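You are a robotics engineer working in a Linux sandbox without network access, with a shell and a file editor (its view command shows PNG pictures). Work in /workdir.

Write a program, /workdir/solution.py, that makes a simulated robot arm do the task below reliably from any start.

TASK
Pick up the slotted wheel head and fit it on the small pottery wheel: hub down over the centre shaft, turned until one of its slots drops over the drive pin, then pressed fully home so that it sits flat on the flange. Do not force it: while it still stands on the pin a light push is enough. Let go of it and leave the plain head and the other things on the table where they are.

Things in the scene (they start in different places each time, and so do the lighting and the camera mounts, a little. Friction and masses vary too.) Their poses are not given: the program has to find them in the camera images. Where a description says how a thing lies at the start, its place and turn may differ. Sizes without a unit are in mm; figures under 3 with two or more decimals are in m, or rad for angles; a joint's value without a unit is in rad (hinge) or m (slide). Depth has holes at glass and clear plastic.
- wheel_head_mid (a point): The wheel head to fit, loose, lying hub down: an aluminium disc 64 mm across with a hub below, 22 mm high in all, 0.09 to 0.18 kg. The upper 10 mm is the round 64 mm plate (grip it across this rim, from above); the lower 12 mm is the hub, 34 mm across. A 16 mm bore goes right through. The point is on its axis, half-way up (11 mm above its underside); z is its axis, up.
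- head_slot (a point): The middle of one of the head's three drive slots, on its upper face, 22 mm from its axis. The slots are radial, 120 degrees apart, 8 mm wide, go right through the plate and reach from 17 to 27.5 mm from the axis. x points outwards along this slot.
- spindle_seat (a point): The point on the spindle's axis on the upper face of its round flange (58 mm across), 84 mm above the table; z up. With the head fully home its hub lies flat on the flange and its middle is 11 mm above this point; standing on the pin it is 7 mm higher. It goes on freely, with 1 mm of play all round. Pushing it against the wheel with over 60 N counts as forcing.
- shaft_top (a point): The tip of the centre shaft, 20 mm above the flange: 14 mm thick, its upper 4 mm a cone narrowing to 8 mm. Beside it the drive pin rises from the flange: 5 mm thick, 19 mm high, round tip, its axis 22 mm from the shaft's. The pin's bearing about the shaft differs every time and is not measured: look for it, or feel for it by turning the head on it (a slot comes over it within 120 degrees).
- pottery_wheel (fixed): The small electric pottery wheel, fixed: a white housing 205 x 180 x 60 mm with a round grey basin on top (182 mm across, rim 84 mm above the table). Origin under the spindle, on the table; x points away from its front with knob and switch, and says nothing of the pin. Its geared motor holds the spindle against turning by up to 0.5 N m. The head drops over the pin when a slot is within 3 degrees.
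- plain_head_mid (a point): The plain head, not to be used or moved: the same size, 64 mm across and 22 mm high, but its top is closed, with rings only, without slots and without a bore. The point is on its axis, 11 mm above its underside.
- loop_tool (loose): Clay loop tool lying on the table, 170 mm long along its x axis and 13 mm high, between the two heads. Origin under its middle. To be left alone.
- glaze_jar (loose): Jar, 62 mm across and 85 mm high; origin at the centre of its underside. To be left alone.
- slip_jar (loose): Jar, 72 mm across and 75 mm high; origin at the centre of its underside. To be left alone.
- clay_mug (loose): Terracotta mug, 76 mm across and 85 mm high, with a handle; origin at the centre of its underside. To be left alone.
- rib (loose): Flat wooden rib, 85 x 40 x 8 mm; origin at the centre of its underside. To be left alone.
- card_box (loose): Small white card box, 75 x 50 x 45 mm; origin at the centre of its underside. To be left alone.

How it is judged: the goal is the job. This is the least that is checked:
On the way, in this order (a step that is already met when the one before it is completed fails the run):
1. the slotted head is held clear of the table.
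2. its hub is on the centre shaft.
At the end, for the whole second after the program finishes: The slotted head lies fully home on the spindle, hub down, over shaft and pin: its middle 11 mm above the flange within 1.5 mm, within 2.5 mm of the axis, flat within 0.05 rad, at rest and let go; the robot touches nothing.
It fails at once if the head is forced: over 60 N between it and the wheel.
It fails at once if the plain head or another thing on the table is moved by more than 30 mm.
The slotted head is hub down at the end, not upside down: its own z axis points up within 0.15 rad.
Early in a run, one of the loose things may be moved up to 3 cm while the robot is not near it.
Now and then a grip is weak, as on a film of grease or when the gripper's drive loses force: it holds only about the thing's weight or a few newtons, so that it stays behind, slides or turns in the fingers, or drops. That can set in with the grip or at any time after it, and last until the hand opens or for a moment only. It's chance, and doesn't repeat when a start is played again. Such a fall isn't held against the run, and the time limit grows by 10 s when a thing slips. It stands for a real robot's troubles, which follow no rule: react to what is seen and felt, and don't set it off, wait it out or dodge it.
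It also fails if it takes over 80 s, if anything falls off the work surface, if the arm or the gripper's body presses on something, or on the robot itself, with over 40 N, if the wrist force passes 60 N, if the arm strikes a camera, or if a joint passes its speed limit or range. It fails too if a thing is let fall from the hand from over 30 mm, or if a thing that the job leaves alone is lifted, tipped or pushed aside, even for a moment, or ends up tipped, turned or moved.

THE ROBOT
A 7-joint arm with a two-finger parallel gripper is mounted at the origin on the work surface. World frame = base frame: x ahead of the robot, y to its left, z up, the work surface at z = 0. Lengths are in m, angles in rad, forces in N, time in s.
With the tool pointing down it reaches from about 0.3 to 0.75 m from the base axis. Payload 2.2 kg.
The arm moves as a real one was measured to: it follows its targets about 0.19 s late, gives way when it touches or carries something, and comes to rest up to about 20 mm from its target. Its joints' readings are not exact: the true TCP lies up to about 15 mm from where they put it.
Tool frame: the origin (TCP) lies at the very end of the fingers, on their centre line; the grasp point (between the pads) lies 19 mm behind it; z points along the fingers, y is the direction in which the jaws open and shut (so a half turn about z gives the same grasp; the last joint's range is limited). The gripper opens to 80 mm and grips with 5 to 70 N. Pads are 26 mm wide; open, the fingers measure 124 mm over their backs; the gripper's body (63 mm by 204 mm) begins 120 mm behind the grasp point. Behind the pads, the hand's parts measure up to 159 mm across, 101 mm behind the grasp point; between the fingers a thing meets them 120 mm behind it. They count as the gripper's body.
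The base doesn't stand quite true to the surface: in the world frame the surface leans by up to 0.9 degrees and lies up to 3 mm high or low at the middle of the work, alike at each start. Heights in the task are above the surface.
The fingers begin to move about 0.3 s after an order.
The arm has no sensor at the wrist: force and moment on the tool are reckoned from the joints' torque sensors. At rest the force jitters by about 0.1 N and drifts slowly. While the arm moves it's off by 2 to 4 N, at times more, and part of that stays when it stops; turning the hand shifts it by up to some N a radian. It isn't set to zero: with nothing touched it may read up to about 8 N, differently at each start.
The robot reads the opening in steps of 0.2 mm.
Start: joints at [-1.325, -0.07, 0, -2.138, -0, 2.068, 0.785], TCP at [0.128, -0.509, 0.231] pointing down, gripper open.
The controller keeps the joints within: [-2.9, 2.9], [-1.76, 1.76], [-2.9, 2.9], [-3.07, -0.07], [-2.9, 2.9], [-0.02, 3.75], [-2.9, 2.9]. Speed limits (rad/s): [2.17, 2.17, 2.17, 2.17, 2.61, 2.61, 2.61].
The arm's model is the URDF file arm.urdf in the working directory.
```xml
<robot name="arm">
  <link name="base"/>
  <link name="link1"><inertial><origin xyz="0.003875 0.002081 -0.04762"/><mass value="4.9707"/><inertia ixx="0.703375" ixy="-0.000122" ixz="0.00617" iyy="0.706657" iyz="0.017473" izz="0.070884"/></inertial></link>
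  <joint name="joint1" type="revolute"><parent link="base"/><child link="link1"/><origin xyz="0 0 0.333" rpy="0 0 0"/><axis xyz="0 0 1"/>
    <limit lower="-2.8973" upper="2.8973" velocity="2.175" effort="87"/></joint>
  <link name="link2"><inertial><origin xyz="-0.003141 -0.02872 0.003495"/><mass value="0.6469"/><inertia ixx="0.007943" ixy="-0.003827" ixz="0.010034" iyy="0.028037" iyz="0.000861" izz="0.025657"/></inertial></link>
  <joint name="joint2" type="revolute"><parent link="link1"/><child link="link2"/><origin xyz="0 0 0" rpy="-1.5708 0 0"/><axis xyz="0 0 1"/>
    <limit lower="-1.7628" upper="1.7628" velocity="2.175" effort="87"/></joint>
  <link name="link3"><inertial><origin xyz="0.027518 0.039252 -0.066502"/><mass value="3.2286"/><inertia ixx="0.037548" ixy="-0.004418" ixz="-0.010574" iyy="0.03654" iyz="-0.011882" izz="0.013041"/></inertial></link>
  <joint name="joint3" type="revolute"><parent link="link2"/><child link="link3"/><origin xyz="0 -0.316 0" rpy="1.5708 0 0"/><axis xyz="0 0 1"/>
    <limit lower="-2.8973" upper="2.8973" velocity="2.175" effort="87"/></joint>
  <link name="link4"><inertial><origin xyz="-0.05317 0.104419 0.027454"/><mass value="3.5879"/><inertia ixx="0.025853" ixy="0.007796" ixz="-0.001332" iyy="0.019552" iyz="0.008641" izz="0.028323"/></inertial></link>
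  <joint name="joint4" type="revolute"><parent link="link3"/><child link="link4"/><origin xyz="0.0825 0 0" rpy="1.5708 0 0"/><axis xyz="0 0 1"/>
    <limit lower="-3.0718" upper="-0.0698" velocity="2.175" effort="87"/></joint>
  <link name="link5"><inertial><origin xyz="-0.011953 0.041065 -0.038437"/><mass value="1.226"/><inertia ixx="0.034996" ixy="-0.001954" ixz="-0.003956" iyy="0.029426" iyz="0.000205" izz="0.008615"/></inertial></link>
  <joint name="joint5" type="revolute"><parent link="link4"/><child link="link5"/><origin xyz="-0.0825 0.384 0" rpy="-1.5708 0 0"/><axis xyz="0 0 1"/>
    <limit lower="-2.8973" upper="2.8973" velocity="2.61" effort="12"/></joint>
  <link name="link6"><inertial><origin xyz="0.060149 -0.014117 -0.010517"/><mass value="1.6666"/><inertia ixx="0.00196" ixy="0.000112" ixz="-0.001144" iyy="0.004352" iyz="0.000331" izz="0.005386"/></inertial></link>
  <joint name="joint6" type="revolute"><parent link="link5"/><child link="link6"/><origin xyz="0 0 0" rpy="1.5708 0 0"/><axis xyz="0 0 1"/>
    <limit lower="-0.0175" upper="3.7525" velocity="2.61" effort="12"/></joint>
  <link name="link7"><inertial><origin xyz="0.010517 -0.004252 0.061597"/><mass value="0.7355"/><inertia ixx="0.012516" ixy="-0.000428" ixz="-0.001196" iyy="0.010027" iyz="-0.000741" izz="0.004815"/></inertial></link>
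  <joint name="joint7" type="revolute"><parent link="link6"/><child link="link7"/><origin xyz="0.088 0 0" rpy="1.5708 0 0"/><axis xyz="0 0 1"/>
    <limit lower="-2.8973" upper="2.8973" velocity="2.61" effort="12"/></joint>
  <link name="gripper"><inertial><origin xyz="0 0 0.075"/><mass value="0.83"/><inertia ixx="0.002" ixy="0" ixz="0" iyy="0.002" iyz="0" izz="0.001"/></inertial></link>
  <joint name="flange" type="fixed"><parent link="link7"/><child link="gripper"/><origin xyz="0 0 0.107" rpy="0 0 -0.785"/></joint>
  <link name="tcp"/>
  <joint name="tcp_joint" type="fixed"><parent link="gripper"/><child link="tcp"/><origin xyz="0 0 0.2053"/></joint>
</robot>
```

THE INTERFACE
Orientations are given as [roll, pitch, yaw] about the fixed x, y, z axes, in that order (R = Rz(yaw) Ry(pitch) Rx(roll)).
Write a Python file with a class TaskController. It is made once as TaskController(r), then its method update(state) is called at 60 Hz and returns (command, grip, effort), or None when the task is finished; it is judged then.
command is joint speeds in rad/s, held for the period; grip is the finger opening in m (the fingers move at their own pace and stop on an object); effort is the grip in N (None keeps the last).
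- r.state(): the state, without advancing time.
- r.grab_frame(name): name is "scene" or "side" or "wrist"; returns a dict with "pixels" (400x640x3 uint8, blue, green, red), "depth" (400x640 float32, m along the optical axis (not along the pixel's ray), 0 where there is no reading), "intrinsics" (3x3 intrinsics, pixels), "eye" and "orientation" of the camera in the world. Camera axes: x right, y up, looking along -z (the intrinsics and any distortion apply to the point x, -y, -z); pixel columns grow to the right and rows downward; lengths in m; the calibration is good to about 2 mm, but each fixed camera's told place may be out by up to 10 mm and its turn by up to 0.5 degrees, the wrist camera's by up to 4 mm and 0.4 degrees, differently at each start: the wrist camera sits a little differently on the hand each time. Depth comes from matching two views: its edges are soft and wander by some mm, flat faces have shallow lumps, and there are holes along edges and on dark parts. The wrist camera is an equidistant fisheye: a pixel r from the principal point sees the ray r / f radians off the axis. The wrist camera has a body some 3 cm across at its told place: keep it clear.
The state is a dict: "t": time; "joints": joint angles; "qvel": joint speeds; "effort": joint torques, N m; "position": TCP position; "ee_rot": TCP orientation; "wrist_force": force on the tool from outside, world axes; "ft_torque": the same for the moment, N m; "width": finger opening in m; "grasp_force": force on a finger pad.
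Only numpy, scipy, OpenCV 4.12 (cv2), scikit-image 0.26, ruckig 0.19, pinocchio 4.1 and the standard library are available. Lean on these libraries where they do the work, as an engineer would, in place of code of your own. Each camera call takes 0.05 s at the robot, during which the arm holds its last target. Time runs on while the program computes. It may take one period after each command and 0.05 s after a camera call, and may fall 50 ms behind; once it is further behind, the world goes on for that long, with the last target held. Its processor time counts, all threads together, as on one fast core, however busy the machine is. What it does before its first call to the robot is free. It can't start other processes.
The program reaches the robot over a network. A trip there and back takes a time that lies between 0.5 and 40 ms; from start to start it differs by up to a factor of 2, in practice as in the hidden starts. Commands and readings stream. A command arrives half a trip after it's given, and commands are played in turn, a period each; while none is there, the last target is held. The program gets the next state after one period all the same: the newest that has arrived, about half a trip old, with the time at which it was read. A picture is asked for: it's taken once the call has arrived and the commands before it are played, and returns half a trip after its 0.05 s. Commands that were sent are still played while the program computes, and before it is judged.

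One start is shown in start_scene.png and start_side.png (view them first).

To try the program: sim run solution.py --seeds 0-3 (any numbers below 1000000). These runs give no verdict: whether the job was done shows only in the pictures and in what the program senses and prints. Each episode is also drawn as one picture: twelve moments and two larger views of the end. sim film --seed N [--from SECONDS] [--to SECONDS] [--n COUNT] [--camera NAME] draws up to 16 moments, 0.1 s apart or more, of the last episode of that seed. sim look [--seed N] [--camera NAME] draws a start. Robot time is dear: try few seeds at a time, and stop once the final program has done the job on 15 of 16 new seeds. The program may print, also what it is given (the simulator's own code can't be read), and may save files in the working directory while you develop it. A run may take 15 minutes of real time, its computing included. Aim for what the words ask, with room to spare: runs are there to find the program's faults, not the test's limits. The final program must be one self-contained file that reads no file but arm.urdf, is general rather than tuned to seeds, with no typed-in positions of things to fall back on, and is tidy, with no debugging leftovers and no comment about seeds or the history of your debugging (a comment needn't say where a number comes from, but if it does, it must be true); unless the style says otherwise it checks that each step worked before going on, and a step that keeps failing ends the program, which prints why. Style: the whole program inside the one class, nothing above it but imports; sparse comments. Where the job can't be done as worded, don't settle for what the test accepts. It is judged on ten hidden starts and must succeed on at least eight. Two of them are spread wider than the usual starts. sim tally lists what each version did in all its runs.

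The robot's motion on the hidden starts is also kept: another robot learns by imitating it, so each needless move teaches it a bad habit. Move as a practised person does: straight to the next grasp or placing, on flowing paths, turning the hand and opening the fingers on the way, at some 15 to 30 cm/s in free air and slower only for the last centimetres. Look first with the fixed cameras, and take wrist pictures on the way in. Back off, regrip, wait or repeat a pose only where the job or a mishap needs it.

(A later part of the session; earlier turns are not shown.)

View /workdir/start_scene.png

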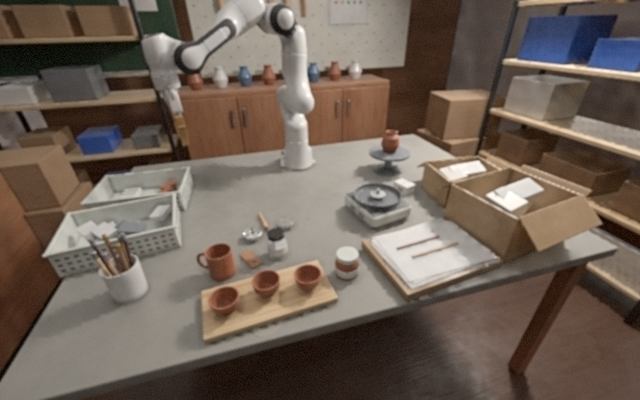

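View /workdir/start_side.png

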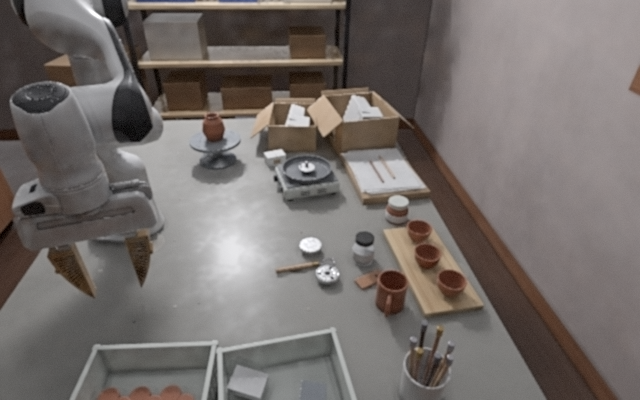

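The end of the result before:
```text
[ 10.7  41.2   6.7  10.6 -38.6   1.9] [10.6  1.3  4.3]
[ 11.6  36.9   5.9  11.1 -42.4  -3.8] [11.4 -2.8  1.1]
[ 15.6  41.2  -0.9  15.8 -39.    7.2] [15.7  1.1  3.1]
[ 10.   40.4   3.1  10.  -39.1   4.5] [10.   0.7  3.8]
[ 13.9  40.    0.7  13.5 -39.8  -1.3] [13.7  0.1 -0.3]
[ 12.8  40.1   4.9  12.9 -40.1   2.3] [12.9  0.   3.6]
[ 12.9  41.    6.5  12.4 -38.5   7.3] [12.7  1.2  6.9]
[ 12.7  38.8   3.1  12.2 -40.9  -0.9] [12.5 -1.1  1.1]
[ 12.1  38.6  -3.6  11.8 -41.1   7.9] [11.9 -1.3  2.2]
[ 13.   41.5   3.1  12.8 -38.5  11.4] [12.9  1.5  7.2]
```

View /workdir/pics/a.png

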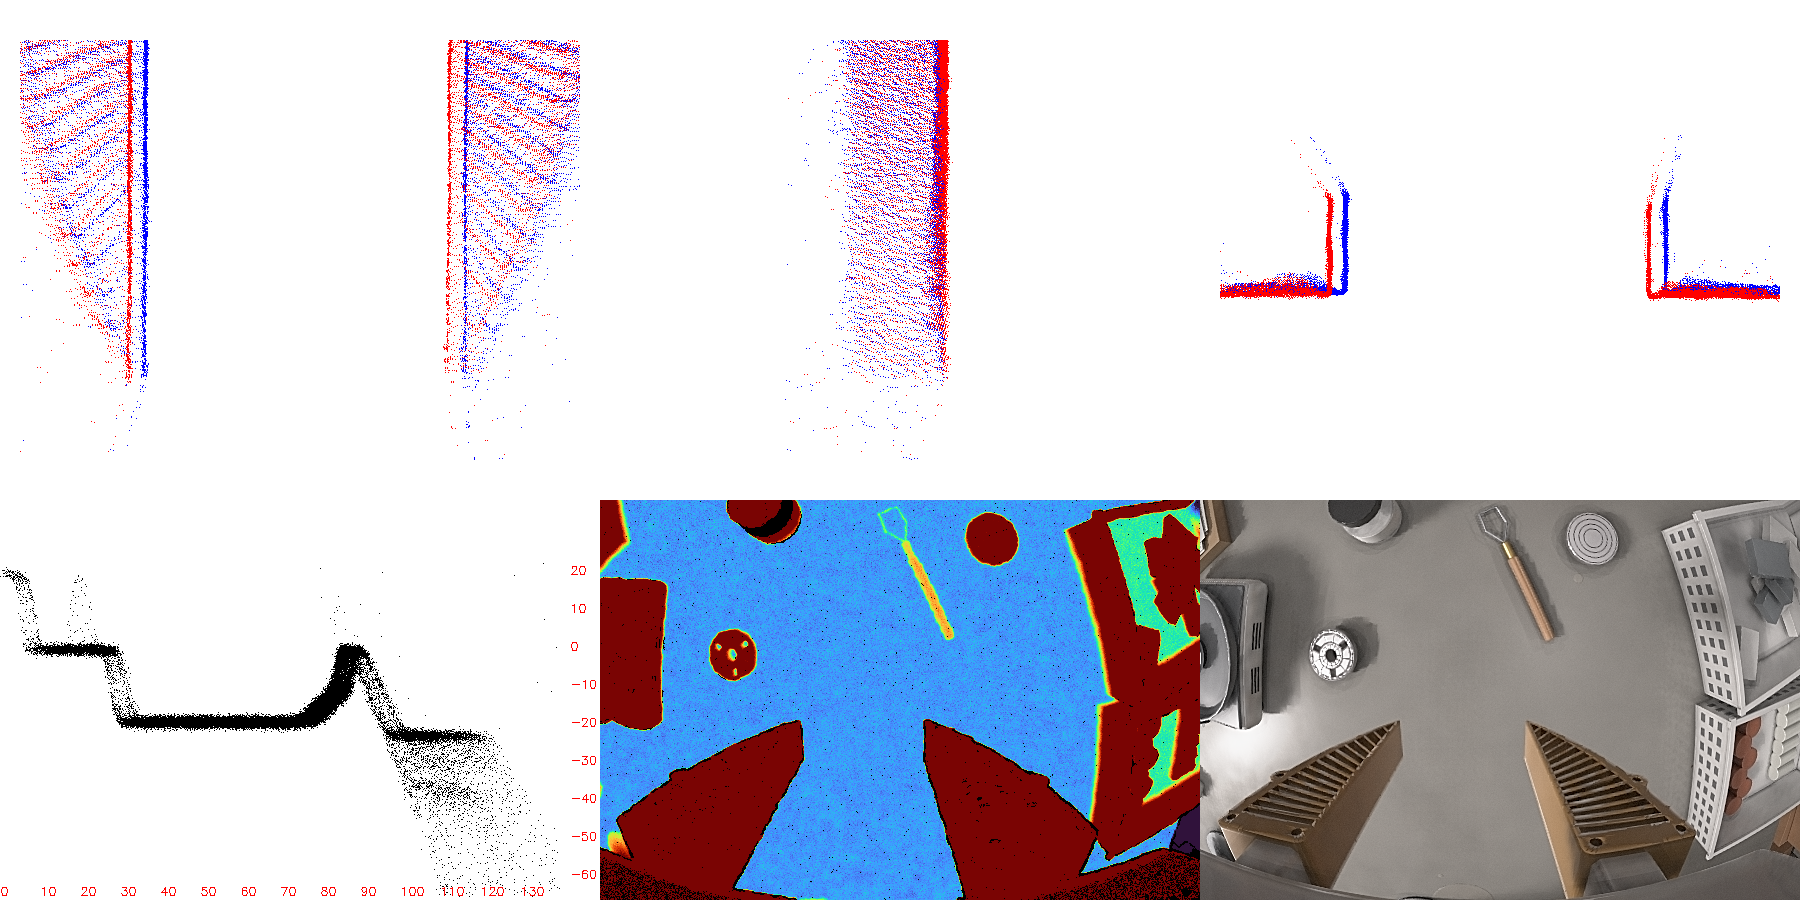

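```bash
cd /workdir; cat > solution.py <<'E'
from types import SimpleNamespace

import cv2
import numpy as np
import pinocchio as pin
from ruckig import ControlInterface, InputParameter, Ruckig, Trajectory
from scipy import ndimage
from scipy.optimize import least_squares
from scipy.spatial.transform import Rotation


class TaskController:
    """Fits the slotted head on the pottery wheel.

    A hand pose is [x, y, z, tilt x, tilt y, yaw]. The planned pose is a sum of
    straight strokes that overlap in time, so moves and corrections blend.
    A head or flange is located by the centre and normal of its upper face.
    """

    class Mishap(Exception):
        """A step went wrong in a way that a new grasp can mend."""

    class GiveUp(Exception):
        """The job can't be finished."""

    DT = 1 / 60
    TIME_LIMIT = 76.0
    HEAD_R, HEAD_H, FLANGE_R, FLANGE_H, SHAFT_H = 0.032, 0.022, 0.029, 0.084, 0.020
    PIN_ORBIT, SLOT_PITCH = 0.022, 2 * np.pi / 3
    OPEN, GRIP_FORCE, GRIP_DEPTH = 0.08, 40.0, 0.017
    SPEED, TURN_ARM = 0.28, 0.18
    HOVER_Z, HOVER_SEAT = 0.115, 0.042
    PUSH = 0.010

    # Servo model of the arm, fitted to its logged motion.
    LAG = 0.085
    JOINT_K, JOINT_D = np.diag([40, 30, 50, 25, 35, 25, 10.0]), np.diag([4, 6, 5, 5, 3, 2, 1.0])
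    HAND_K, HAND_D = np.repeat([390, 15.0], 3), np.repeat([34, 2.0], 3)
    FRICTION = np.array([0.88, 1.0, 0.87, 0.72, 0.89, 0.73, 0.33])
    MOVED = [0, 1, 3, 4, 5, 6]

    GRID, GRID_ORIGIN, GRID_SHAPE = 0.004, np.array([0.2, -0.6]), (150, 300)

    def __init__(self, r):
        self.r = r
        self.model = pin.buildModelFromUrdf("arm.urdf")
        self.data = self.model.createData()
        self.tcp, self.flange = self.model.getFrameId("tcp"), self.model.getFrameId("gripper")
        self.ruckig = Ruckig(1)
        self.strokes = []
        self.bias, self.friction = np.zeros(7), np.zeros(7)
        self.lead = 0.0
        self.compliant = False
        self.grip, self.held_width = self.OPEN, None
        self.rays, self.mount_error = {}, np.zeros(3)
        self.up = np.array([0.0, 0.0, 1.0])
        self.holds, self.pin_votes = [], 0j
        self.state = self.target = None
        self.job = self.run()

    def update(self, state):
        self.state = state
        if self.target is None:
            self.target, self.q_ref = np.array(state["joints"]), np.array(state["joints"])
            self.origin = self.coords(*self.hand(), state["ee_rot"][2])
            self.goal = self.origin.copy()
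        try:
            if self.now > self.TIME_LIMIT:
                raise self.GiveUp("out of time")
            next(self.job)
        except StopIteration:
            return None
        except self.GiveUp as why:
            print(f"Giving up: {why}.")
            return None
        return self.servo(), self.grip, self.GRIP_FORCE

    # ---------------------------------------------------------------- the job

    def run(self):
        self.survey()
        candidates = self.candidates
        for _ in range(6):
            try:
                head = yield from self.pick(candidates)
                if not self.on_shaft(head):
                    yield from self.carry()
                yield from self.seat()
                yield from self.release()
                print("The slotted head is home.")
                return
            except self.Mishap as why:
                print(f"{self.now:.1f} s: {why}.")
                candidates = yield from self.recover()
        raise self.GiveUp("six grasps did not bring the head home")

    def pick(self, candidates):
        for head in candidates:
            head = yield from self.approach(head)
            if head:
                break
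        else:
            raise self.Mishap("the slotted head is not where it was expected")
        arrival = self.move(self.grasp_pose(head, self.goal[5]), 0.2)
        yield from self.wait(arrival - 0.2)
        yield from self.wait(arrival + 1, lambda: np.linalg.norm(self.error()[:3]) < 0.004)
        self.grip = 0.0
        yield from self.wait(self.now + 1.5, lambda: self.state["grasp_force"] > self.GRIP_FORCE / 2)
        width, force = self.state["width"], self.state["grasp_force"]
        if abs(width - 2 * self.HEAD_R) > 0.006 or force < self.GRIP_FORCE / 2:
            raise self.Mishap(f"poor grasp ({width * 1e3:.0f} mm, {force:.0f} N)")
        self.held_width, self.holds = width, []
        self.note_hold(head, *self.hand())
        return head

    def approach(self, head):
        """Moves above a candidate, looking on the way. Returns it if it is the slotted head."""
        yaw = self.grasp_yaw(head, self.clutter)
        far = np.linalg.norm(head.centre[:2] - self.goal[:2]) > 0.03
        height = max(self.HOVER_Z - head.centre[2] + self.GRIP_DEPTH, 0.05) if far else 0.04
        if far and self.goal[2] < self.HOVER_Z - 0.01:
            risen = self.move(np.r_[self.goal[:2], self.HOVER_Z + 0.02, self.goal[3:]])
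            yield from self.wait(risen - 0.3)
        arrival = self.move(self.grasp_pose(head, yaw, height))
        seen = None
        if arrival - self.now > 1.1:
            yield from self.wait(arrival - 0.8, lambda: self.in_view(head.centre, 0.42))
            view = yield from self.look()
            seen = self.find_head(view, head.centre, 0.06)
            if seen:
                head = seen
                yaw = self.grasp_yaw(head, self.obstacles(view), yaw)
                arrival = self.move(self.grasp_pose(head, yaw, height), until=arrival)
        for moment in (arrival - 0.5, arrival + 0.1):
            yield from self.wait(moment)
            view = yield from self.look()
            found = self.find_head(view, head.centre, 0.06)
            if found:
                self.clutter = self.obstacles(view)
                yaw = self.grasp_yaw(found, self.clutter, yaw)
                arrival = self.move(self.grasp_pose(found, yaw, height), until=arrival)
                yield from self.wait(arrival - 0.4)
                return found
        return None

    def carry(self):
        start = self.goal.copy()
        way = self.spindle[:2] - start[:2]
        heading = np.arctan2(way[1], way[0])
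        top = self.spindle[2] + self.HEAD_H - self.GRIP_DEPTH + self.HOVER_SEAT
        near = self.clutter[np.linalg.norm(self.clutter[:, :2] - start[:2], axis=1) < 0.1, 2]
        clear = np.clip(near.max(initial=0) - 0.02, start[2] + 0.025, top - 0.01)
        risen = self.move(np.r_[start[:2], top, start[3:]])
        yield from self.wait(risen + 0.5, lambda: self.state["position"][2] > start[2] + 0.015)
        self.check_hold((yield from self.look()))
        yield from self.wait(risen + 0.5, lambda: self.state["position"][2] > clear)

        if np.linalg.norm(way) < 0.12:
            yield from self.view_spindle()
        else:
            # The camera leads, so that the head doesn't hide the spindle.
            yaw = self.reachable_yaws(np.array([heading - 0.3]), self.spindle)[0]
            arrival = self.move(np.r_[self.spindle[:2], top, 0, 0, yaw])
            sightings = 0
            for distance in (0.17, 0.11, 0.07):
                yield from self.wait(arrival, lambda: self.spindle_distance() < distance
                                     and self.in_view(self.spindle, 0.4))
                view = yield from self.look()
                self.check_hold(view)
                if self.find_spindle(view):
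                    sightings += 1
                    arrival = self.move(self.seat_pose(self.HOVER_SEAT), until=arrival)
            if sightings < 2:
                yield from self.view_spindle()

    def view_spindle(self):
        """Looks at the spindle from beside it, then moves the head above it."""
        pose = self.seat_pose(self.HOVER_SEAT)
        pose[:2] -= 0.065 * np.array([np.cos(pose[5]), np.sin(pose[5])])
        arrival = self.move(pose)
        sightings = 0
        for moment in (arrival - 0.2, arrival, arrival + 0.2):
            yield from self.wait(moment)
            view = yield from self.look()
            self.check_hold(view)
            sightings += self.find_spindle(view)
        if not sightings:
            self.unseen += 1
            raise self.Mishap("the spindle can't be made out")
        self.move(self.seat_pose(self.HOVER_SEAT))

    def seat(self):
        for _ in range(3):
            if self.seat_height() > self.SHAFT_H:
                yield from self.wait(self.plan_end() - 0.35)
                arrival = self.move(self.seat_pose(self.SHAFT_H + 0.003), 0.08)
                yield from self.wait(arrival - 0.25)
                yield from self.wait(arrival + 1, self.lined_up)
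            self.compliant = True
            gap = yield from self.press()
            if 0.002 < gap < 0.011:
                yield from self.feel_for_slot()
                gap = yield from self.press()
            if gap < 0.002:
                return
            print(f"{self.now:.1f} s: the head stands {gap * 1e3:.0f} mm high, lifting it off.")
            yield from self.wait(self.move(self.seat_pose(self.HOVER_SEAT), 0.1) - 0.2)
            self.compliant = False
            yield from self.view_spindle()
        raise self.GiveUp("the head won't go on the spindle")

    def press(self):
        """Pushes down lightly until the head stops. Returns how far it is from home."""
        end = self.move(self.seat_pose(-self.PUSH - 0.002), 0.045)
        yield from self.wait(end + 0.1, lambda: self.error()[2] < -self.PUSH)
        self.halt()
        yield from self.wait(self.now + 1, lambda: abs(self.sinking()) < 0.004)
        view = yield from self.look()
        return self.gap(view, self.check_hold(view))

    def feel_for_slot(self):
        """Turns the head on the pin, a little both ways first, until it drops."""
        level, height = self.state["position"][2], self.seat_height() - self.PUSH

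        def dropped():
            return self.state["position"][2] < level - 0.003

        for turn in (0.14, -0.14, -0.35, self.SLOT_PITCH - 0.3):
            end = self.move(self.seat_pose(height, turn), 0.07)
            if (yield from self.wait(end + 0.1, dropped)):
                self.halt()
                break
        hold, turn = self.hold(), self.hand()[1]
        self.pin_votes = 1e6 * np.exp(1j * self.bearing(turn @ hold.slot))

    def release(self):
        self.held_width, self.grip = None, self.OPEN
        self.move(self.coords(*self.hand(), self.goal[5]), until=self.now + 0.4)
        opened = yield from self.wait(self.now + 2, lambda: self.state["width"] > 2 * self.HEAD_R + 0.006)
        if not opened:
            raise self.GiveUp("the fingers don't open")
        self.compliant = False
        end = self.move(self.goal + np.r_[0.06 * self.up, 0, 0, 0])
        yield from self.wait(end - 0.1)
        view = yield from self.look()
        head = self.find_head(view, self.spindle + self.HEAD_H * self.up, 0.03)
        if not (head and self.on_shaft(head) and self.gap(view, head) < 0.002):
            raise self.Mishap("the head is not home after letting go")
        yield from self.wait(end + self.LAG)

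    def recover(self):
        """Lets go where that is safe and returns the places where the head may lie."""
        self.halt()
        self.held_width, self.grip, self.compliant = None, self.OPEN, False
        place = self.hand()[0]
        yield from self.wait(self.now + 2, lambda: self.state["width"] > self.OPEN - 0.005)
        view = yield from self.look()
        head = self.find_head(view, place, 0.3)
        if not head:
            pose = np.r_[self.goal[:2], max(self.goal[2], 0.24), 0, 0, self.goal[5]]
            yield from self.wait(self.move(pose))
            view = yield from self.look()
            head = self.find_head(view, place, 0.4)
        if head:
            self.clutter = self.obstacles(view)
            return [head]
        self.survey(wheel=False)
        return self.candidates

    # ------------------------------------------------------ grasp and fit geometry

    def grasp_pose(self, head, yaw, height=0.0):
        normal = self.up if head.normal @ self.up > np.cos(0.08) else head.normal
        position = head.centre + (height - self.GRIP_DEPTH) * normal
        return np.r_[position, self.tilt(normal), yaw]

    def grasp_yaw(self, head, points, planned=None):
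        """The hand's turn that leaves the fingers room, with little extra turning."""
        local = (points - head.centre) @ self.axes(head.normal)
        radius = np.hypot(local[:, 0], local[:, 1])
        local = local[(radius > self.HEAD_R + 0.006) & (radius < 0.1) & (local[:, 2] > 0.0035 - self.HEAD_H)]
        wanted = planned if planned is not None else np.clip(self.goal[5], 0.0, np.pi / 2)
        yaws = self.reachable_yaws(wanted + np.radians(np.arange(-90, 91, 5)), head.centre)
        along = np.abs(np.outer(local[:, 0], np.cos(yaws)) + np.outer(local[:, 1], np.sin(yaws)))
        across = np.abs(np.outer(local[:, 0], np.sin(yaws)) - np.outer(local[:, 1], np.cos(yaws)))
        back = self.OPEN / 2 + 0.005 + 0.35 * np.maximum(local[:, 2:] + self.GRIP_DEPTH, 0)
        room = np.hypot(np.maximum(along - 0.013, 0), np.maximum(across - np.minimum(back, 0.07), 0))
        room = np.sort(np.vstack([room, np.ones((3, len(yaws)))]), axis=0)[2]
        return yaws[np.argmax(np.minimum(room, 0.018) - 0.004 * np.abs(yaws - wanted))]

    @staticmethod
    def reachable_yaws(yaws, place):
        azimuth = np.arctan2(place[1], place[0])
        return np.clip(yaws, azimuth - 1.8, azimuth + 3.3)

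    def note_hold(self, head, position, turn):
        """Adds a sighting of the head in the hand; earlier ones are dropped if it has moved."""
        new = SimpleNamespace(centre=(head.centre - position) @ turn, normal=head.normal @ turn, slot=head.slot @ turn)
        if self.holds:
            old = self.hold()
            twist = np.angle(np.exp(3j * (self.bearing(new.slot) - self.bearing(old.slot)))) / 3
            if np.linalg.norm(new.centre - old.centre) > 0.001 or abs(twist) > 0.06 or new.normal @ old.normal < np.cos(0.03):
                self.holds = []
        self.holds.append(new)

    def hold(self):
        """The head's pose in the tool frame."""
        centre = np.mean([h.centre for h in self.holds], axis=0)
        normal = np.mean([h.normal for h in self.holds], axis=0)
        axes = self.axes(-normal)
        phase = np.angle(sum(np.exp(3j * self.bearing(h.slot @ axes)) for h in self.holds)) / 3
        return SimpleNamespace(centre=centre, normal=-axes[:, 2], slot=axes @ [np.cos(phase), np.sin(phase), 0])

    def check_hold(self, view):
        hold = self.hold()
        expected = view.position + view.turn @ hold.centre
        head = self.measure_head(view, expected, view.turn @ hold.normal) or self.find_head(view, expected, 0.04)
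        if not head or np.linalg.norm(head.centre - expected) > 0.025:
            raise self.Mishap("the head is not in the hand")
        self.note_hold(head, view.position, view.turn)
        return head

    def seat_pose(self, height, twist=0.0):
        """The hand's pose that holds the head this high above home, the nearest slot over the pin."""
        hold = self.hold()
        in_hand = np.column_stack([hold.slot, np.cross(hold.normal, hold.slot), hold.normal])
        slot = self.bearing(self.rotation(self.goal) @ hold.slot)
        if self.pin_votes:
            slot += np.angle(self.pin_votes ** 3 * np.exp(-3j * slot)) / 3
        turn = self.axes(self.up) @ Rotation.from_euler("z", slot + twist).as_matrix() @ in_hand.T
        position = self.spindle + (self.HEAD_H + height) * self.up - turn @ hold.centre
        return self.coords(position, turn, self.goal[5])

    def seat_height(self):
        position, turn = self.hand()
        return (position + turn @ self.hold().centre - self.spindle) @ self.up - self.HEAD_H

    def spindle_distance(self):
        return np.linalg.norm(self.spindle[:2] - self.state["position"][:2])

    def lined_up(self):
        error = self.error()
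        return np.linalg.norm(error[:2]) < 0.0015 and abs(error[5]) < 0.02

    def on_shaft(self, head):
        offset = (head.centre - self.spindle) @ self.axes(self.up)
        return np.hypot(*offset[:2]) < 0.008 and offset[2] < self.HEAD_H + 0.011

    # ------------------------------------------------------------ fixed cameras

    def survey(self, wheel=True):
        """Finds the wheel, and head-shaped discs in the order of how plainly they show a bore."""
        views = [self.capture(name) for name in ("side", "scene")]
        for view in views:
            points = view.cloud[np.isfinite(view.cloud[..., 2]) & (view.cloud[..., 0] > self.GRID_ORIGIN[0])]
            view.table = self.table_plane(points[::10])
            points[:, 2] -= points[:, :2] @ view.table[:2] + view.table[2]
            view.points = points[(points[:, 2] > -0.02) & (points[:, 2] < 0.13)]
            view.wheel = self.peaks(self.share(view.points, 0.072, 0.095, 0.078, 0.092)
                                    * self.share(view.points, 0.055, 0.075, 0.035, 0.07), 1)[0]
        table = np.mean([view.table for view in views], axis=0)
        wheels = np.array([view.wheel for view in views])
        if np.linalg.norm(wheels[0, :2] - wheels[1, :2]) < 0.04:
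            centre = wheels[:, :2].mean(axis=0)
            for view in views:
                view.wheel = np.r_[centre - view.wheel[:2], 0]
        elif wheel:
            raise self.GiveUp("the fixed cameras don't agree on the wheel")
        points = np.vstack([view.points + view.wheel for view in views])
        if wheel:
            self.spindle = np.r_[centre, table @ np.r_[centre, 1] + self.FLANGE_H]
        self.clutter = points[points[:, 2] > 0.007]

        discs = self.peaks(self.share(points, 0.015, 0.028, 0, 0.026) * self.share(points, -0.02, 0.014, 0.04, 0.052), 3)
        discs = discs[discs[:, 2] > max(0.4, 0.75 * discs[0, 2])]
        bores = [sum(self.bore_contrast(view, disc[:2] - view.wheel[:2]) for view in views) for disc in discs]
        self.candidates = [SimpleNamespace(centre=np.r_[xy, table @ np.r_[xy, 1] + self.HEAD_H], normal=self.up)
                           for xy in discs[np.argsort(bores)[::-1], :2]]
        if not self.candidates:
            raise self.GiveUp("no wheel head in sight")

    def share(self, points, low, high, inner, outer):
        """For each grid cell, the share of the points in a ring about it that lie between two heights."""
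        cells = np.floor((points[:, :2] - self.GRID_ORIGIN) / self.GRID).astype(int)
        inside = np.all((cells >= 0) & (cells < self.GRID_SHAPE), axis=1)
        index, z = np.ravel_multi_index(cells[inside].T, self.GRID_SHAPE), points[inside, 2]
        kernel = self.ring(inner / self.GRID, outer / self.GRID)
        hits, total = (cv2.filter2D(np.bincount(i, minlength=np.prod(self.GRID_SHAPE)).reshape(self.GRID_SHAPE)
                                    .astype(np.float32), -1, kernel) for i in (index[(z > low) & (z < high)], index))
        return hits / (total + 0.05 * kernel.sum())

    def peaks(self, score, count):
        found = []
        for _ in range(count):
            _, best, _, (j, i) = cv2.minMaxLoc(score)
            found.append([*(self.GRID_ORIGIN + self.GRID * np.array([i + 0.5, j + 0.5])), best])
            cv2.circle(score, (j, i), round(2 * self.HEAD_R / self.GRID), 0, -1)
        return np.array(found)

    def bore_contrast(self, view, xy):
        centre = np.r_[xy, view.table @ np.r_[xy, 1] + self.HEAD_H]
        patch = self.rectify(view, view.gray, centre, self.up, 20).astype(float)
        middle = patch[10:31, 10:31][self.ring(0, 10) > 0]
        return 1 - middle.min() / (np.median(patch[self.ring(0, 20) > 0]) + 1)

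    # ------------------------------------------------------------- wrist camera

    def look(self):
        # The target stands still during a camera call; running ahead first evens that out.
        for self.lead in (0.012, 0.024, 0.036):
            yield
        view = self.capture("wrist")
        self.lead = 0.0
        view.turn = view.axes @ self.camera_turn.T
        view.position = view.told_eye - view.turn @ self.camera_place
        sample = view.cloud[::8, ::8].reshape(-1, 3)
        table = self.table_plane(sample[np.linalg.norm(sample - view.eye, axis=1) < 0.6])
        self.up = np.r_[-table[:2], 1] / np.linalg.norm(np.r_[table[:2], 1])
        return view

    def calibrate_mount(self):
        """Takes the camera's told mount at rest and corrects it by where the open fingers appear."""
        view = self.capture("wrist")
        position, turn = self.hand()
        self.camera_turn, self.camera_place = turn.T @ view.axes, (view.eye - position) @ turn
        points = (view.cloud[view.depth < 0.25] - position) @ turn
        points = points[(np.abs(points[:, 0]) < 0.025) & (np.abs(points[:, 1]) < 0.07) & (points[:, 2] > -0.05)]
        errors = []
        for side in (1, -1):
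            finger = points[points[:, 1] * side > 0.03] * [1, side, 1]
            if len(finger) < 200:
                return
            front = np.percentile(finger[:, 0], 85)
            face = finger[(finger[:, 0] < front - 0.003) & (finger[:, 0] > front - 0.015) & (finger[:, 1] < 0.047)]
            inner = np.median(face[:, 1])
            tip = np.percentile(face[np.abs(face[:, 1] - inner) < 0.001, 2], 98)
            errors.append([front - 0.0125, side * inner, tip + 0.007])
        self.mount_error = np.clip(np.mean(errors, axis=0), -0.005, 0.005)

    def in_view(self, point, reach):
        position, turn = self.hand()
        camera = SimpleNamespace(eye=position + turn @ self.camera_place, axes=turn @ self.camera_turn,
                                 intrinsics=self.wrist_intrinsics, fisheye=True)
        u, v = self.project(camera, point)
        return 70 < u < 570 and 45 < v < 200 and np.linalg.norm(point - camera.eye) < reach

    def obstacles(self, view):
        local = (view.cloud[::2, ::2] - view.position) @ view.turn
        hand = (local[..., 2] < 0.002) & ((np.abs(local[..., 0]) < 0.02) & (np.abs(local[..., 1]) < 0.09) | (local[..., 2] < -0.08))
        keep = np.isfinite(local[..., 2]) & ~ndimage.binary_dilation(hand, iterations=3)
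        return view.cloud[::2, ::2][keep]

    def find_head(self, view, near, reach):
        """Tries each small flat patch within reach of a place as part of the slotted head's face."""
        within = (np.linalg.norm(view.cloud[::4, ::4] - near.astype(np.float32), axis=2) < reach + 0.05).astype(np.uint8)
        x, y, w, h = 4 * np.array(cv2.boundingRect(within))
        if min(w, h) < 16:
            return None
        cloud = cv2.blur(view.cloud[y:y + h, x:x + w], (3, 3)) if False else cv2.GaussianBlur(view.cloud[y:y + h, x:x + w], (3, 3), 0)
        normals = np.cross(np.gradient(cloud, axis=0), np.gradient(cloud, axis=1))
        areas = np.linalg.norm(normals, axis=2)
        count, labels = cv2.connectedComponents((normals[..., 2] > 0.68 * areas).astype(np.uint8), connectivity=4)
        sizes = np.bincount(labels.ravel(), np.nan_to_num(areas).ravel(), count)
        patches = [cloud[labels == k] for k in np.flatnonzero((sizes > 3e-4) & (sizes < 4e-3)) if k]
        for patch in sorted(patches, key=lambda p: np.linalg.norm(p.mean(axis=0) - near)):
            middle = patch.mean(axis=0)
            normal = np.linalg.eigh(np.cov(patch.T))[1][:, 0]
            head = self.measure_head(view, middle, normal * np.sign(normal[2]))
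            if head and np.linalg.norm(head.centre - near) < reach:
                return head
        return None

    def measure_head(self, view, centre, normal):
        head = self.fit_disc(view, centre, normal, self.HEAD_R)
        if not head:
            return None
        height = head.relief[..., 2]
        seen = (np.abs(head.radius - self.PIN_ORBIT) < 0.004) & (height < 0.004)
        slots = np.sum(np.clip(-height[seen] / 0.005, 0, 1) * np.exp(3j * head.angle[seen])) / max(seen.sum(), 1)
        if abs(slots) < 0.04:
            return None
        if np.mean(height[np.abs(head.radius - 0.0125) < 0.003] > 0.007) > 0.7:
            raise self.GiveUp("the head lies upside down")
        head.slot = self.axes(head.normal) @ [np.cos(np.angle(slots) / 3), np.sin(np.angle(slots) / 3), 0]
        return head

    def find_spindle(self, view):
        """Updates the flange's place and the pin's bearing."""
        around = self.relief(view, self.spindle, self.up, 45)[..., 2]
        level = around[np.abs(around) < 0.012]
        if level.size < 500:
            return False
        flange = self.fit_disc(view, self.spindle + np.median(level) * self.up, self.up, self.FLANGE_R)
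        if not flange:
            return False
        points = self.relief(view, flange.centre, self.up, 55).reshape(-1, 3)
        radius = np.hypot(points[:, 0], points[:, 1])
        raised = (points[:, 2] > 0.009) & (points[:, 2] < 0.023)
        drive = points[raised & (np.abs(radius - self.PIN_ORBIT) < 0.005)]
        if np.sum(raised & (radius < 0.009)) < 40 or len(drive) < 5:
            return False
        self.spindle = flange.centre
        self.floor_depth = -self.basin_floor(view, flange.centre)
        pin_axis = np.median(drive, axis=0)
        drive = drive[np.linalg.norm(drive[:, :2] - pin_axis[:2], axis=1) < 0.006]
        self.pin_votes += np.exp(1j * self.bearing(drive.mean(axis=0))) / np.sum((view.eye - flange.centre) ** 2)
        return True

    def basin_floor(self, view, centre):
        """The height of the basin's floor over a point on the spindle's axis."""
        points = self.relief(view, centre - (centre - self.spindle) @ self.up * self.up - 0.02 * self.up, self.up, 70)
        points = points[(np.abs(np.hypot(points[..., 0], points[..., 1]) - 0.055) < 0.013) & (np.abs(points[..., 2]) < 0.008)]
        return np.median(points[:, 2]) - 0.02 - (centre - self.spindle) @ self.up if len(points) > 200 else np.nan

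    def gap(self, view, head):
        """The gap between hub and flange, measured against the basin's floor in the same picture."""
        gap = -self.basin_floor(view, head.centre) - self.floor_depth - self.HEAD_H
        return gap if np.isfinite(gap) else (head.centre - self.spindle) @ self.up - self.HEAD_H

    def fit_disc(self, view, centre, normal, radius):
        """Fits a free-standing flat disc near the given plane; whatever stands in front of it is ignored."""
        size = round(radius * 1e3)
        height = self.relief(view, centre, normal, 70)[..., 2]
        top, low = (np.abs(height) < 0.004).astype(np.float32), (height < -0.006).astype(np.float32)
        score = (cv2.filter2D(top, -1, self.ring(0, size), borderType=cv2.BORDER_CONSTANT)
                 + cv2.filter2D(low - top, -1, self.ring(size + 1, size + 6), borderType=cv2.BORDER_CONSTANT))
        shift = (np.array(cv2.minMaxLoc(score)[3]) - 70) * 1e-3
        centre = centre + self.axes(normal)[:, :2] @ shift
        for band in (0.004, 0.0015):
            points = self.relief(view, centre, normal, size)
            face = points[(self.ring(0, size) > 0) & (np.abs(points[..., 2]) < band)]
            if len(face) < 900:
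                return None
            plane, axes = self.fit_plane(face, (band, 0.0015, 0.001)), self.axes(normal)
            centre, normal = centre + plane[2] * axes[:, 2], self.axes(axes @ np.r_[-plane[:2], 1])[:, 2]

        points = self.relief(view, centre, normal, size + 8)
        top = np.abs(points[..., 2]) < 0.002
        edge = top & ~ndimage.binary_erosion(top) & ~ndimage.binary_dilation(points[..., 2] > 0.003, iterations=3)
        rim = points[edge][:, :2]
        rim = rim[np.abs(np.linalg.norm(rim, axis=1) - radius) < 0.003]
        if len(rim) < 2.5 * size:
            return None
        circle = least_squares(lambda c: np.linalg.norm(rim * 1e3 - c[:2], axis=1) - c[2], [0, 0, size - 1], loss="soft_l1")
        if abs(circle.x[2] + 1 - size) > 1.8 or np.median(np.abs(circle.fun)) > 0.9:
            return None
        x, y = np.meshgrid(*(np.arange(-size - 8, size + 9) - c for c in circle.x[:2]))
        return SimpleNamespace(centre=centre + self.axes(normal)[:, :2] @ circle.x[:2] * 1e-3, normal=normal,
                               relief=points, radius=np.hypot(x, y) * 1e-3, angle=np.arctan2(y, x))

    # ------------------------------------------------------------ image geometry

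    def capture(self, name):
        frame = self.r.grab_frame(name)
        self.state = self.r.state()
        return self.decode(frame, name)

    def decode(self, frame, name):
        view = SimpleNamespace(intrinsics=frame["intrinsics"], fisheye=name == "wrist", told_eye=frame["eye"], eye=frame["eye"],
                               axes=Rotation.from_euler("xyz", frame["orientation"]).as_matrix(),
                               gray=cv2.cvtColor(frame["pixels"], cv2.COLOR_BGR2GRAY))
        if name not in self.rays:
            (fx, _, cx), (_, fy, cy) = view.intrinsics[:2]
            v, u = np.indices(frame["depth"].shape)
            x, y = (u - cx) / fx, (cy - v) / fy
            off_axis = np.hypot(x, y) + 1e-9
            scale = np.tan(off_axis) / off_axis if view.fisheye else 1
            self.rays[name] = np.dstack([x * scale, y * scale, -np.ones_like(x)]).astype(np.float32)
        if view.fisheye:
            self.wrist_intrinsics = view.intrinsics
            if self.mount_error.any():
                view.eye = view.eye - view.axes @ self.camera_turn.T @ self.mount_error
        view.depth = cv2.medianBlur(frame["depth"], 3)
        view.depth[view.depth == 0] = np.nan
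        view.cloud = cv2.transform(self.rays[name] * view.depth[..., None], np.c_[view.axes, view.eye])
        return view

    @staticmethod
    def project(view, points):
        x, y, z = np.moveaxis((points - view.eye) @ view.axes, -1, 0)
        off_axis = np.hypot(x, y) + 1e-9
        scale = np.arctan2(off_axis, -z) / off_axis if view.fisheye else -1 / z
        (fx, _, cx), (_, fy, cy) = view.intrinsics[:2]
        return np.float32(cx + fx * x * scale), np.float32(cy - fy * y * scale)

    def rectify(self, view, image, centre, normal, half):
        """Resamples an image on a 1 mm grid in the given plane."""
        axes, steps = self.axes(normal), np.arange(-half, half + 1) * 1e-3
        grid = centre + steps[None, :, None] * axes[:, 0] + steps[:, None, None] * axes[:, 1]
        return cv2.remap(image, *self.project(view, grid), cv2.INTER_LINEAR, borderValue=(np.nan,) * 3)

    def relief(self, view, centre, normal, half):
        """The surface points seen through that grid, in the plane's own axes."""
        return (self.rectify(view, view.cloud, centre, normal, half) - centre) @ self.axes(normal)

    def table_plane(self, points):
        points = points[(np.abs(points[:, 2]) < 0.035) & (points[:, 0] < 0.8) & (np.abs(points[:, 1]) < 0.5)]
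        if len(points) < 100:
            raise self.GiveUp("the table is not in sight")
        return self.fit_plane(points, (0.015, 0.008, 0.005, 0.003, 0.002))

    @staticmethod
    def fit_plane(points, bands):
        """z = a x + b y + c, refitted to the points within ever narrower bands."""
        design, z = np.c_[points[:, :2], np.ones(len(points))], points[:, 2]
        plane = np.array([0, 0, np.median(z)])
        for band in bands:
            keep = np.abs(design @ plane - z) < band
            plane = np.linalg.lstsq(design[keep], z[keep], rcond=None)[0]
        return plane

    @staticmethod
    def ring(inner, outer):
        n = int(outer)
        radius = np.hypot(*np.mgrid[-n:n + 1, -n:n + 1])
        return ((radius >= inner) & (radius <= outer)).astype(np.float32)

    # -------------------------------------------------------------------- poses

    @staticmethod
    def bearing(vector):
        return np.arctan2(vector[1], vector[0])

    @staticmethod
    def tilt(normal):
        sine = np.hypot(normal[0], normal[1]) + 1e-12
        return np.array([-normal[1], normal[0]]) * np.arctan2(sine, normal[2]) / sine

    def axes(self, normal):
        return pin.exp3(np.r_[self.tilt(normal), 0])

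    @staticmethod
    def rotation(pose):
        return pin.exp3(np.r_[pose[3:5], 0]) @ pin.rpy.rpyToMatrix(np.pi, 0, pose[5])

    def coords(self, position, turn, near_yaw):
        yaw = self.bearing(turn[:, 0] @ self.axes(-turn[:, 2]))
        return np.r_[position, self.tilt(-turn[:, 2]), near_yaw + np.angle(np.exp(1j * (yaw - near_yaw)))]

    def hand(self):
        return np.array(self.state["position"]), pin.rpy.rpyToMatrix(*self.state["ee_rot"])

    # ------------------------------------------------------------------- motion

    @property
    def now(self):
        return self.state["t"]

    def wait(self, deadline, done=lambda: False):
        """Runs until the deadline or until done(), watching the grip. Returns done()."""
        while self.now < deadline and not done():
            yield
            if self.held_width and self.state["width"] < self.held_width - 0.006:
                raise self.Mishap("the head slipped from the fingers")
        return done()

    def move(self, pose, speed=SPEED, until=0.0):
        """Adds a stroke from the last goal to this pose, lasting at least until the given time. Returns its end."""
        step, self.goal = pose - self.goal, pose.copy()
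        length = max(np.linalg.norm(step[:3]), self.TURN_ARM * np.linalg.norm(step[3:]), 1e-6)
        request = InputParameter(1)
        request.target_position, request.max_velocity = [length], [speed]
        return self.add_stroke(request, step / length, until)

    def halt(self):
        """Cuts all strokes short and brakes."""
        pose, velocity, _ = self.planned(self.now)
        for stroke in self.strokes:
            stroke.end = min(stroke.end, self.now)
        speed = max(np.linalg.norm(velocity[:3]), self.TURN_ARM * np.linalg.norm(velocity[3:]), 1e-6)
        request = InputParameter(1)
        request.control_interface = ControlInterface.Velocity
        request.current_velocity = [speed]
        self.goal = self.planned(self.add_stroke(request, velocity / speed, 0.0))[0]

    def add_stroke(self, request, direction, until):
        request.max_acceleration, request.max_jerk = [0.8], [5.0]
        profile = Trajectory(1)
        self.ruckig.calculate(request, profile)
        end = max(self.now + profile.duration, until)
        self.strokes.append(SimpleNamespace(start=self.now, end=end, profile=profile, direction=direction,
                                            pace=profile.duration / (end - self.now)))
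        return end

    def plan_end(self):
        return max(stroke.end for stroke in self.strokes)

    def planned(self, t):
        """Pose, velocity and acceleration at a time."""
        motion = np.zeros((3, 6))
        for stroke in self.strokes:
            if t >= stroke.start:
                along = np.ravel(stroke.profile.at_time((min(t, stroke.end) - stroke.start) * stroke.pace))
                rate = stroke.pace * (t < stroke.end)
                motion += np.outer(along * [1, rate, rate ** 2], stroke.direction)
        return self.origin + motion[0], motion[1], motion[2]

    def offset(self, pose, position, turn):
        return np.r_[pose[:3] - position, pin.log3(self.rotation(pose) @ turn.T)]

    def error(self):
        """From where the hand is to where it should be by now."""
        return self.offset(self.planned(self.now - self.LAG)[0], *self.hand())

    def sinking(self):
        return -self.jacobian(np.array(self.state["joints"]), self.tcp)[2] @ self.state["qvel"]

    def jacobian(self, q, frame):
        return pin.computeFrameJacobian(self.model, self.data, q, frame, pin.LOCAL_WORLD_ALIGNED)

    def servo(self):
        """Joint speeds that set the soft arm's target so that it follows the plan in spite of its friction."""
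        while self.strokes[1:] and self.strokes[0].end < self.now - 2 * self.LAG:
            old = self.strokes.pop(0)
            self.origin = self.origin + old.direction * old.profile.at_time((old.end - old.start) * old.pace)[0][0]
        pose, velocity, acceleration = self.planned(self.now + self.lead)
        inverse = np.zeros((7, 6))
        for _ in range(2):
            inverse[self.MOVED] = np.linalg.inv(self.jacobian(self.q_ref, self.tcp)[:, self.MOVED])
            reached = pin.updateFramePlacement(self.model, self.data, self.tcp)
            self.q_ref += inverse @ self.offset(pose, reached.translation, reached.rotation)
        jacobian = self.jacobian(self.q_ref, self.flange)
        stiffness = self.JOINT_K + jacobian.T * self.HAND_K @ jacobian
        damping = self.JOINT_D + jacobian.T * self.HAND_D @ jacobian
        speeds = inverse @ velocity
        error = np.zeros(7) if self.compliant else inverse @ self.error()

        self.bias = np.clip(self.bias + self.KI * self.DT * stiffness @ error / (1 + np.linalg.norm(speeds) / self.VG), -3, 3)
        heading = np.clip((speeds + self.KE * error) / self.V0, -1, 1)
        self.friction += self.FA * (self.FS * self.FRICTION * heading - self.friction)
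        torque = (pin.crba(self.model, self.data, self.q_ref) @ inverse @ acceleration + damping @ speeds
                  + self.friction + self.bias)
        if self.held_width:
            torque += 1.3 * jacobian[2]
        target = self.q_ref + self.KP * error + np.linalg.solve(stiffness, torque)
        target = np.clip(target, self.model.lowerPositionLimit + 0.05, self.model.upperPositionLimit - 0.05)
        command = (target - self.target) / self.DT
        command /= max(1.0, np.max(np.abs(command) / (0.9 * self.model.velocityLimit)))
        self.target += command * self.DT
        return command

    KI, VG, KE, V0, FA, FS, KP = 3.0, 0.3, 4.0, 0.012, 0.4, 0.85, 0.3
E
cat > dev/tune.py <<'E'
import sys;sys.path.insert(0,'/workdir')
from lib import *; from plot import plot; from plant import *
from solution import TaskController as TC
from multiprocessing import Pool
np.set_printoptions(precision=2,suppress=True,linewidth=150)
class Fake:
    def __init__(s,rng):
        q=np.array([-1.325,-.065,0,-2.138,0,2.068,.785])
        s.P=Plant(q,TC.FRICTION*rng.uniform(.75,1.25,7),np.array([-.13,-.9,0,.3,.2,-.06,-.04])+rng.normal(0,1,7)*[.2,.5,.2,.3,.15,.15,.04],.05,.05,390,34)
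        s.qt=q.copy();s.t=0;s.buf=[q.copy()]*int(rng.integers(9,17));s.tr=[];s.fid=s.P.m.getFrameId('tcp');s.d=s.P.m.createData()
    def adv(s,v,n=5):
        for _ in range(n):
            s.qt=s.qt+v/300;s.buf.append(s.qt);s.P.step(s.buf.pop(0));s.t+=1/300
        s.tr.append(np.r_[s.t,s.state()['position']])
    def state(s):
        pin.framesForwardKinematics(s.P.m,s.d,s.P.q);T=s.d.oMf[s.fid]
        return dict(t=s.t,joints=s.P.q.copy(),qvel=s.P.v.copy(),position=T.translation.copy(),ee_rot=pin.rpy.matrixToRpy(T.rotation),width=.064)
class T(TC):
    LEAD=(.012,.024,.036)
    def look(s):
        for s.lead in s.LEAD: yield
        for _ in range(4):s.r.adv(np.zeros(7))
        s.state=s.r.state();s.lead=0
    def run(s):
        g=s.rng;s.out=[];H=np.array([g.uniform(.4,.58),g.uniform(-.4,-.1)]);W=np.array([g.uniform(.52,.6),g.uniform(.1,.2)])
        N=lambda p,y:np.r_[g.normal(0,p,3),0,0,g.normal(0,y)]
        e=s.move(np.r_[H,.115,.01,-.02,0]);yield from s.wait(e-1);yield from s.look();e=s.move(s.goal+N(.008,0),until=e)
        yield from s.wait(e-.5);yield from s.look();e=s.move(s.goal+N(.001,0),until=e)
        yield from s.wait(e-.4);e=s.move(s.goal-[0,0,.11,0,0,0],.2);yield from s.wait(e+.085);s.out.append(s.error())
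        yield from s.wait(e+.5);s.held_width=.064;s.r.P.ext=-g.uniform(.9,1.8)*s.jacobian(s.q_ref,s.flange)[2]
        s.move(s.goal+[0,0,.125,0,0,0]);yield from s.wait(s.now+.35);yield from s.look()
        e=s.move(np.r_[W,.13,.01,-.02,1.2])
        for d,n in((.17,N(.006,.5)),(.11,N(.001,.02)),(.07,N(.001,.02))):
            yield from s.wait(e,lambda:np.linalg.norm(s.state['position'][:2]-W)<d);yield from s.look();e=s.move(s.goal+n,until=e)
        yield from s.wait(e-.35);e=s.move(s.goal-[0,0,.019,0,0,0],.08);yield from s.wait(e-.25)
        e=s.move(s.goal-[0,0,.025,0,0,0],.045);z=s.goal[2]
        yield from s.wait(e,lambda:s.state['position'][2]<z+.022);s.out.append(s.error())
        yield from s.wait(e,lambda:s.state['position'][2]<z+.01);s.out.append(s.error())
        yield from s.wait(e+1);s.out.append(s.error())
def run(a):
    seed,kw=a;rng=np.random.default_rng(seed);r=Fake(rng);c=T(r);c.rng=rng;c.__dict__.update(kw);log=[]
    while (o:=c.update(r.state())) is not None: log.append(np.r_[c.now,c.error(),o[0],r.P.v]);r.adv(o[0])
    return np.array(c.out),np.array(log),np.array(r.tr)
def ev(kw,pl):
    R=pl.map(run,[(i,kw) for i in range(12)]);o=np.array([r[0] for r in R])*1e3
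    xy=np.hypot(o[...,0],o[...,1]);ca=np.mean([np.sqrt(np.mean(np.diff(r[1][:,7:14],axis=0)**2)) for r in R])
    jk=np.mean([np.sqrt(np.mean(np.sum(np.diff(r[2][:,1:],2,axis=0)**2,1)))*3600 for r in R])
    print(kw,'xy',xy.mean(0),'max',xy.max(0),'z0 %.1f tilt %.1f yaw %.1f cmd %.3f acc %.3f'%(abs(o[:,0,2]).max(),np.hypot(o[:,1,3],o[:,1,4]).max(),abs(o[:,1,5]).max(),ca,jk));return R
if __name__=='__main__':
  with Pool(4) as pl:
    R=ev({},pl)
    for kw in eval(sys.argv[1]):ev(kw,pl)
  _,L,tr=R[0];sp=np.linalg.norm(np.gradient(tr[:,1:],tr[:,0],axis=0),axis=1)
  plot(L[:,0],[('err mm',L[:,1:4]*1e3),('rot',L[:,4:7]),('cmd',L[:,7:14]),('v',L[:,14:]),('speed',np.interp(L[:,0],tr[:,0],sp))],'pics/a.png')
E
OMP_NUM_THREADS=1 python dev/tune.py "[dict(KI=1.5),dict(KI=5),dict(VG=.1),dict(VG=1),dict(KE=8),dict(KE=2),dict(V0=.025),dict(V0=.006),dict(FA=.2),dict(FA=.8),dict(FS=1),dict(FS=.7),dict(KP=0),dict(KP=.7),dict(LEAD=())]"
```

View /workdir/pics/a.png

```text
{} xy [1.22 2.09 1.47 0.32] max [2.23 3.46 2.5  0.58] z0 4.3 tilt 5.2 yaw 13.2 cmd 0.079 acc 0.443
{'KI': 1.5} xy [0.99 2.07 1.77 0.97] max [1.76 2.97 2.69 1.34] z0 4.0 tilt 4.9 yaw 12.3 cmd 0.078 acc 0.440
{'KI': 5} xy [1.03 2.12 0.81 0.26] max [2.71 2.89 1.57 0.6 ] z0 4.9 tilt 4.2 yaw 16.9 cmd 0.079 acc 0.449
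{'VG': 0.1} xy [0.92 1.93 1.69 0.53] max [1.67 2.99 2.66 0.91] z0 4.1 tilt 6.5 yaw 10.4 cmd 0.079 acc 0.439
{'VG': 1} xy [1.02 2.21 1.01 0.22] max [2.71 3.37 1.65 0.58] z0 5.1 tilt 4.5 yaw 20.0 cmd 0.079 acc 0.447
{'KE': 8} xy [1.14 1.96 1.39 0.41] max [2.08 3.12 2.82 0.76] z0 4.2 tilt 5.1 yaw 12.9 cmd 0.081 acc 0.444
{'KE': 2} xy [1.37 2.14 1.53 0.31] max [2.33 3.4  3.13 0.65] z0 4.3 tilt 5.5 yaw 13.5 cmd 0.079 acc 0.442
{'V0': 0.025} xy [1.33 2.22 1.8  0.42] max [2.16 3.49 3.14 0.87] z0 4.3 tilt 5.9 yaw 12.8 cmd 0.075 acc 0.443
{'V0': 0.006} xy [1.2  2.1  1.43 0.35] max [2.27 3.35 2.47 0.57] z0 4.2 tilt 5.1 yaw 13.2 cmd 0.084 acc 0.442
{'FA': 0.2} xy [1.24 2.32 1.48 0.34] max [2.3  3.67 2.48 0.65] z0 4.4 tilt 5.4 yaw 14.4 cmd 0.073 acc 0.449
{'FA': 0.8} xy [1.21 2.01 1.53 0.34] max [2.14 3.24 2.66 0.66] z0 4.2 tilt 5.2 yaw 12.5 cmd 0.103 acc 0.440
{'FS': 1} xy [1.23 2.1  1.09 0.36] max [2.46 3.61 1.81 0.58] z0 4.1 tilt 3.1 yaw 13.3 cmd 0.082 acc 0.445
{'FS': 0.7} xy [1.39 2.29 1.92 0.49] max [2.64 3.66 3.5  0.77] z0 4.4 tilt 7.6 yaw 13.5 cmd 0.077 acc 0.442
{'KP': 0} xy [1.91 2.47 1.77 0.34] max [3.66 4.55 3.26 0.7 ] z0 4.4 tilt 7.0 yaw 15.1 cmd 0.078 acc 0.432
{'KP': 0.7} xy [0.94 1.79 1.32 0.4 ] max [1.72 3.   2.23 0.8 ] z0 3.6 tilt 3.1 yaw 9.7 cmd 0.080 acc 0.457
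{'LEAD': ()} xy [2.14 3.24 1.3  0.4 ] max [4.05 4.93 2.13 0.84] z0 4.1 tilt 5.6 yaw 23.6 cmd 0.125 acc 0.456
```

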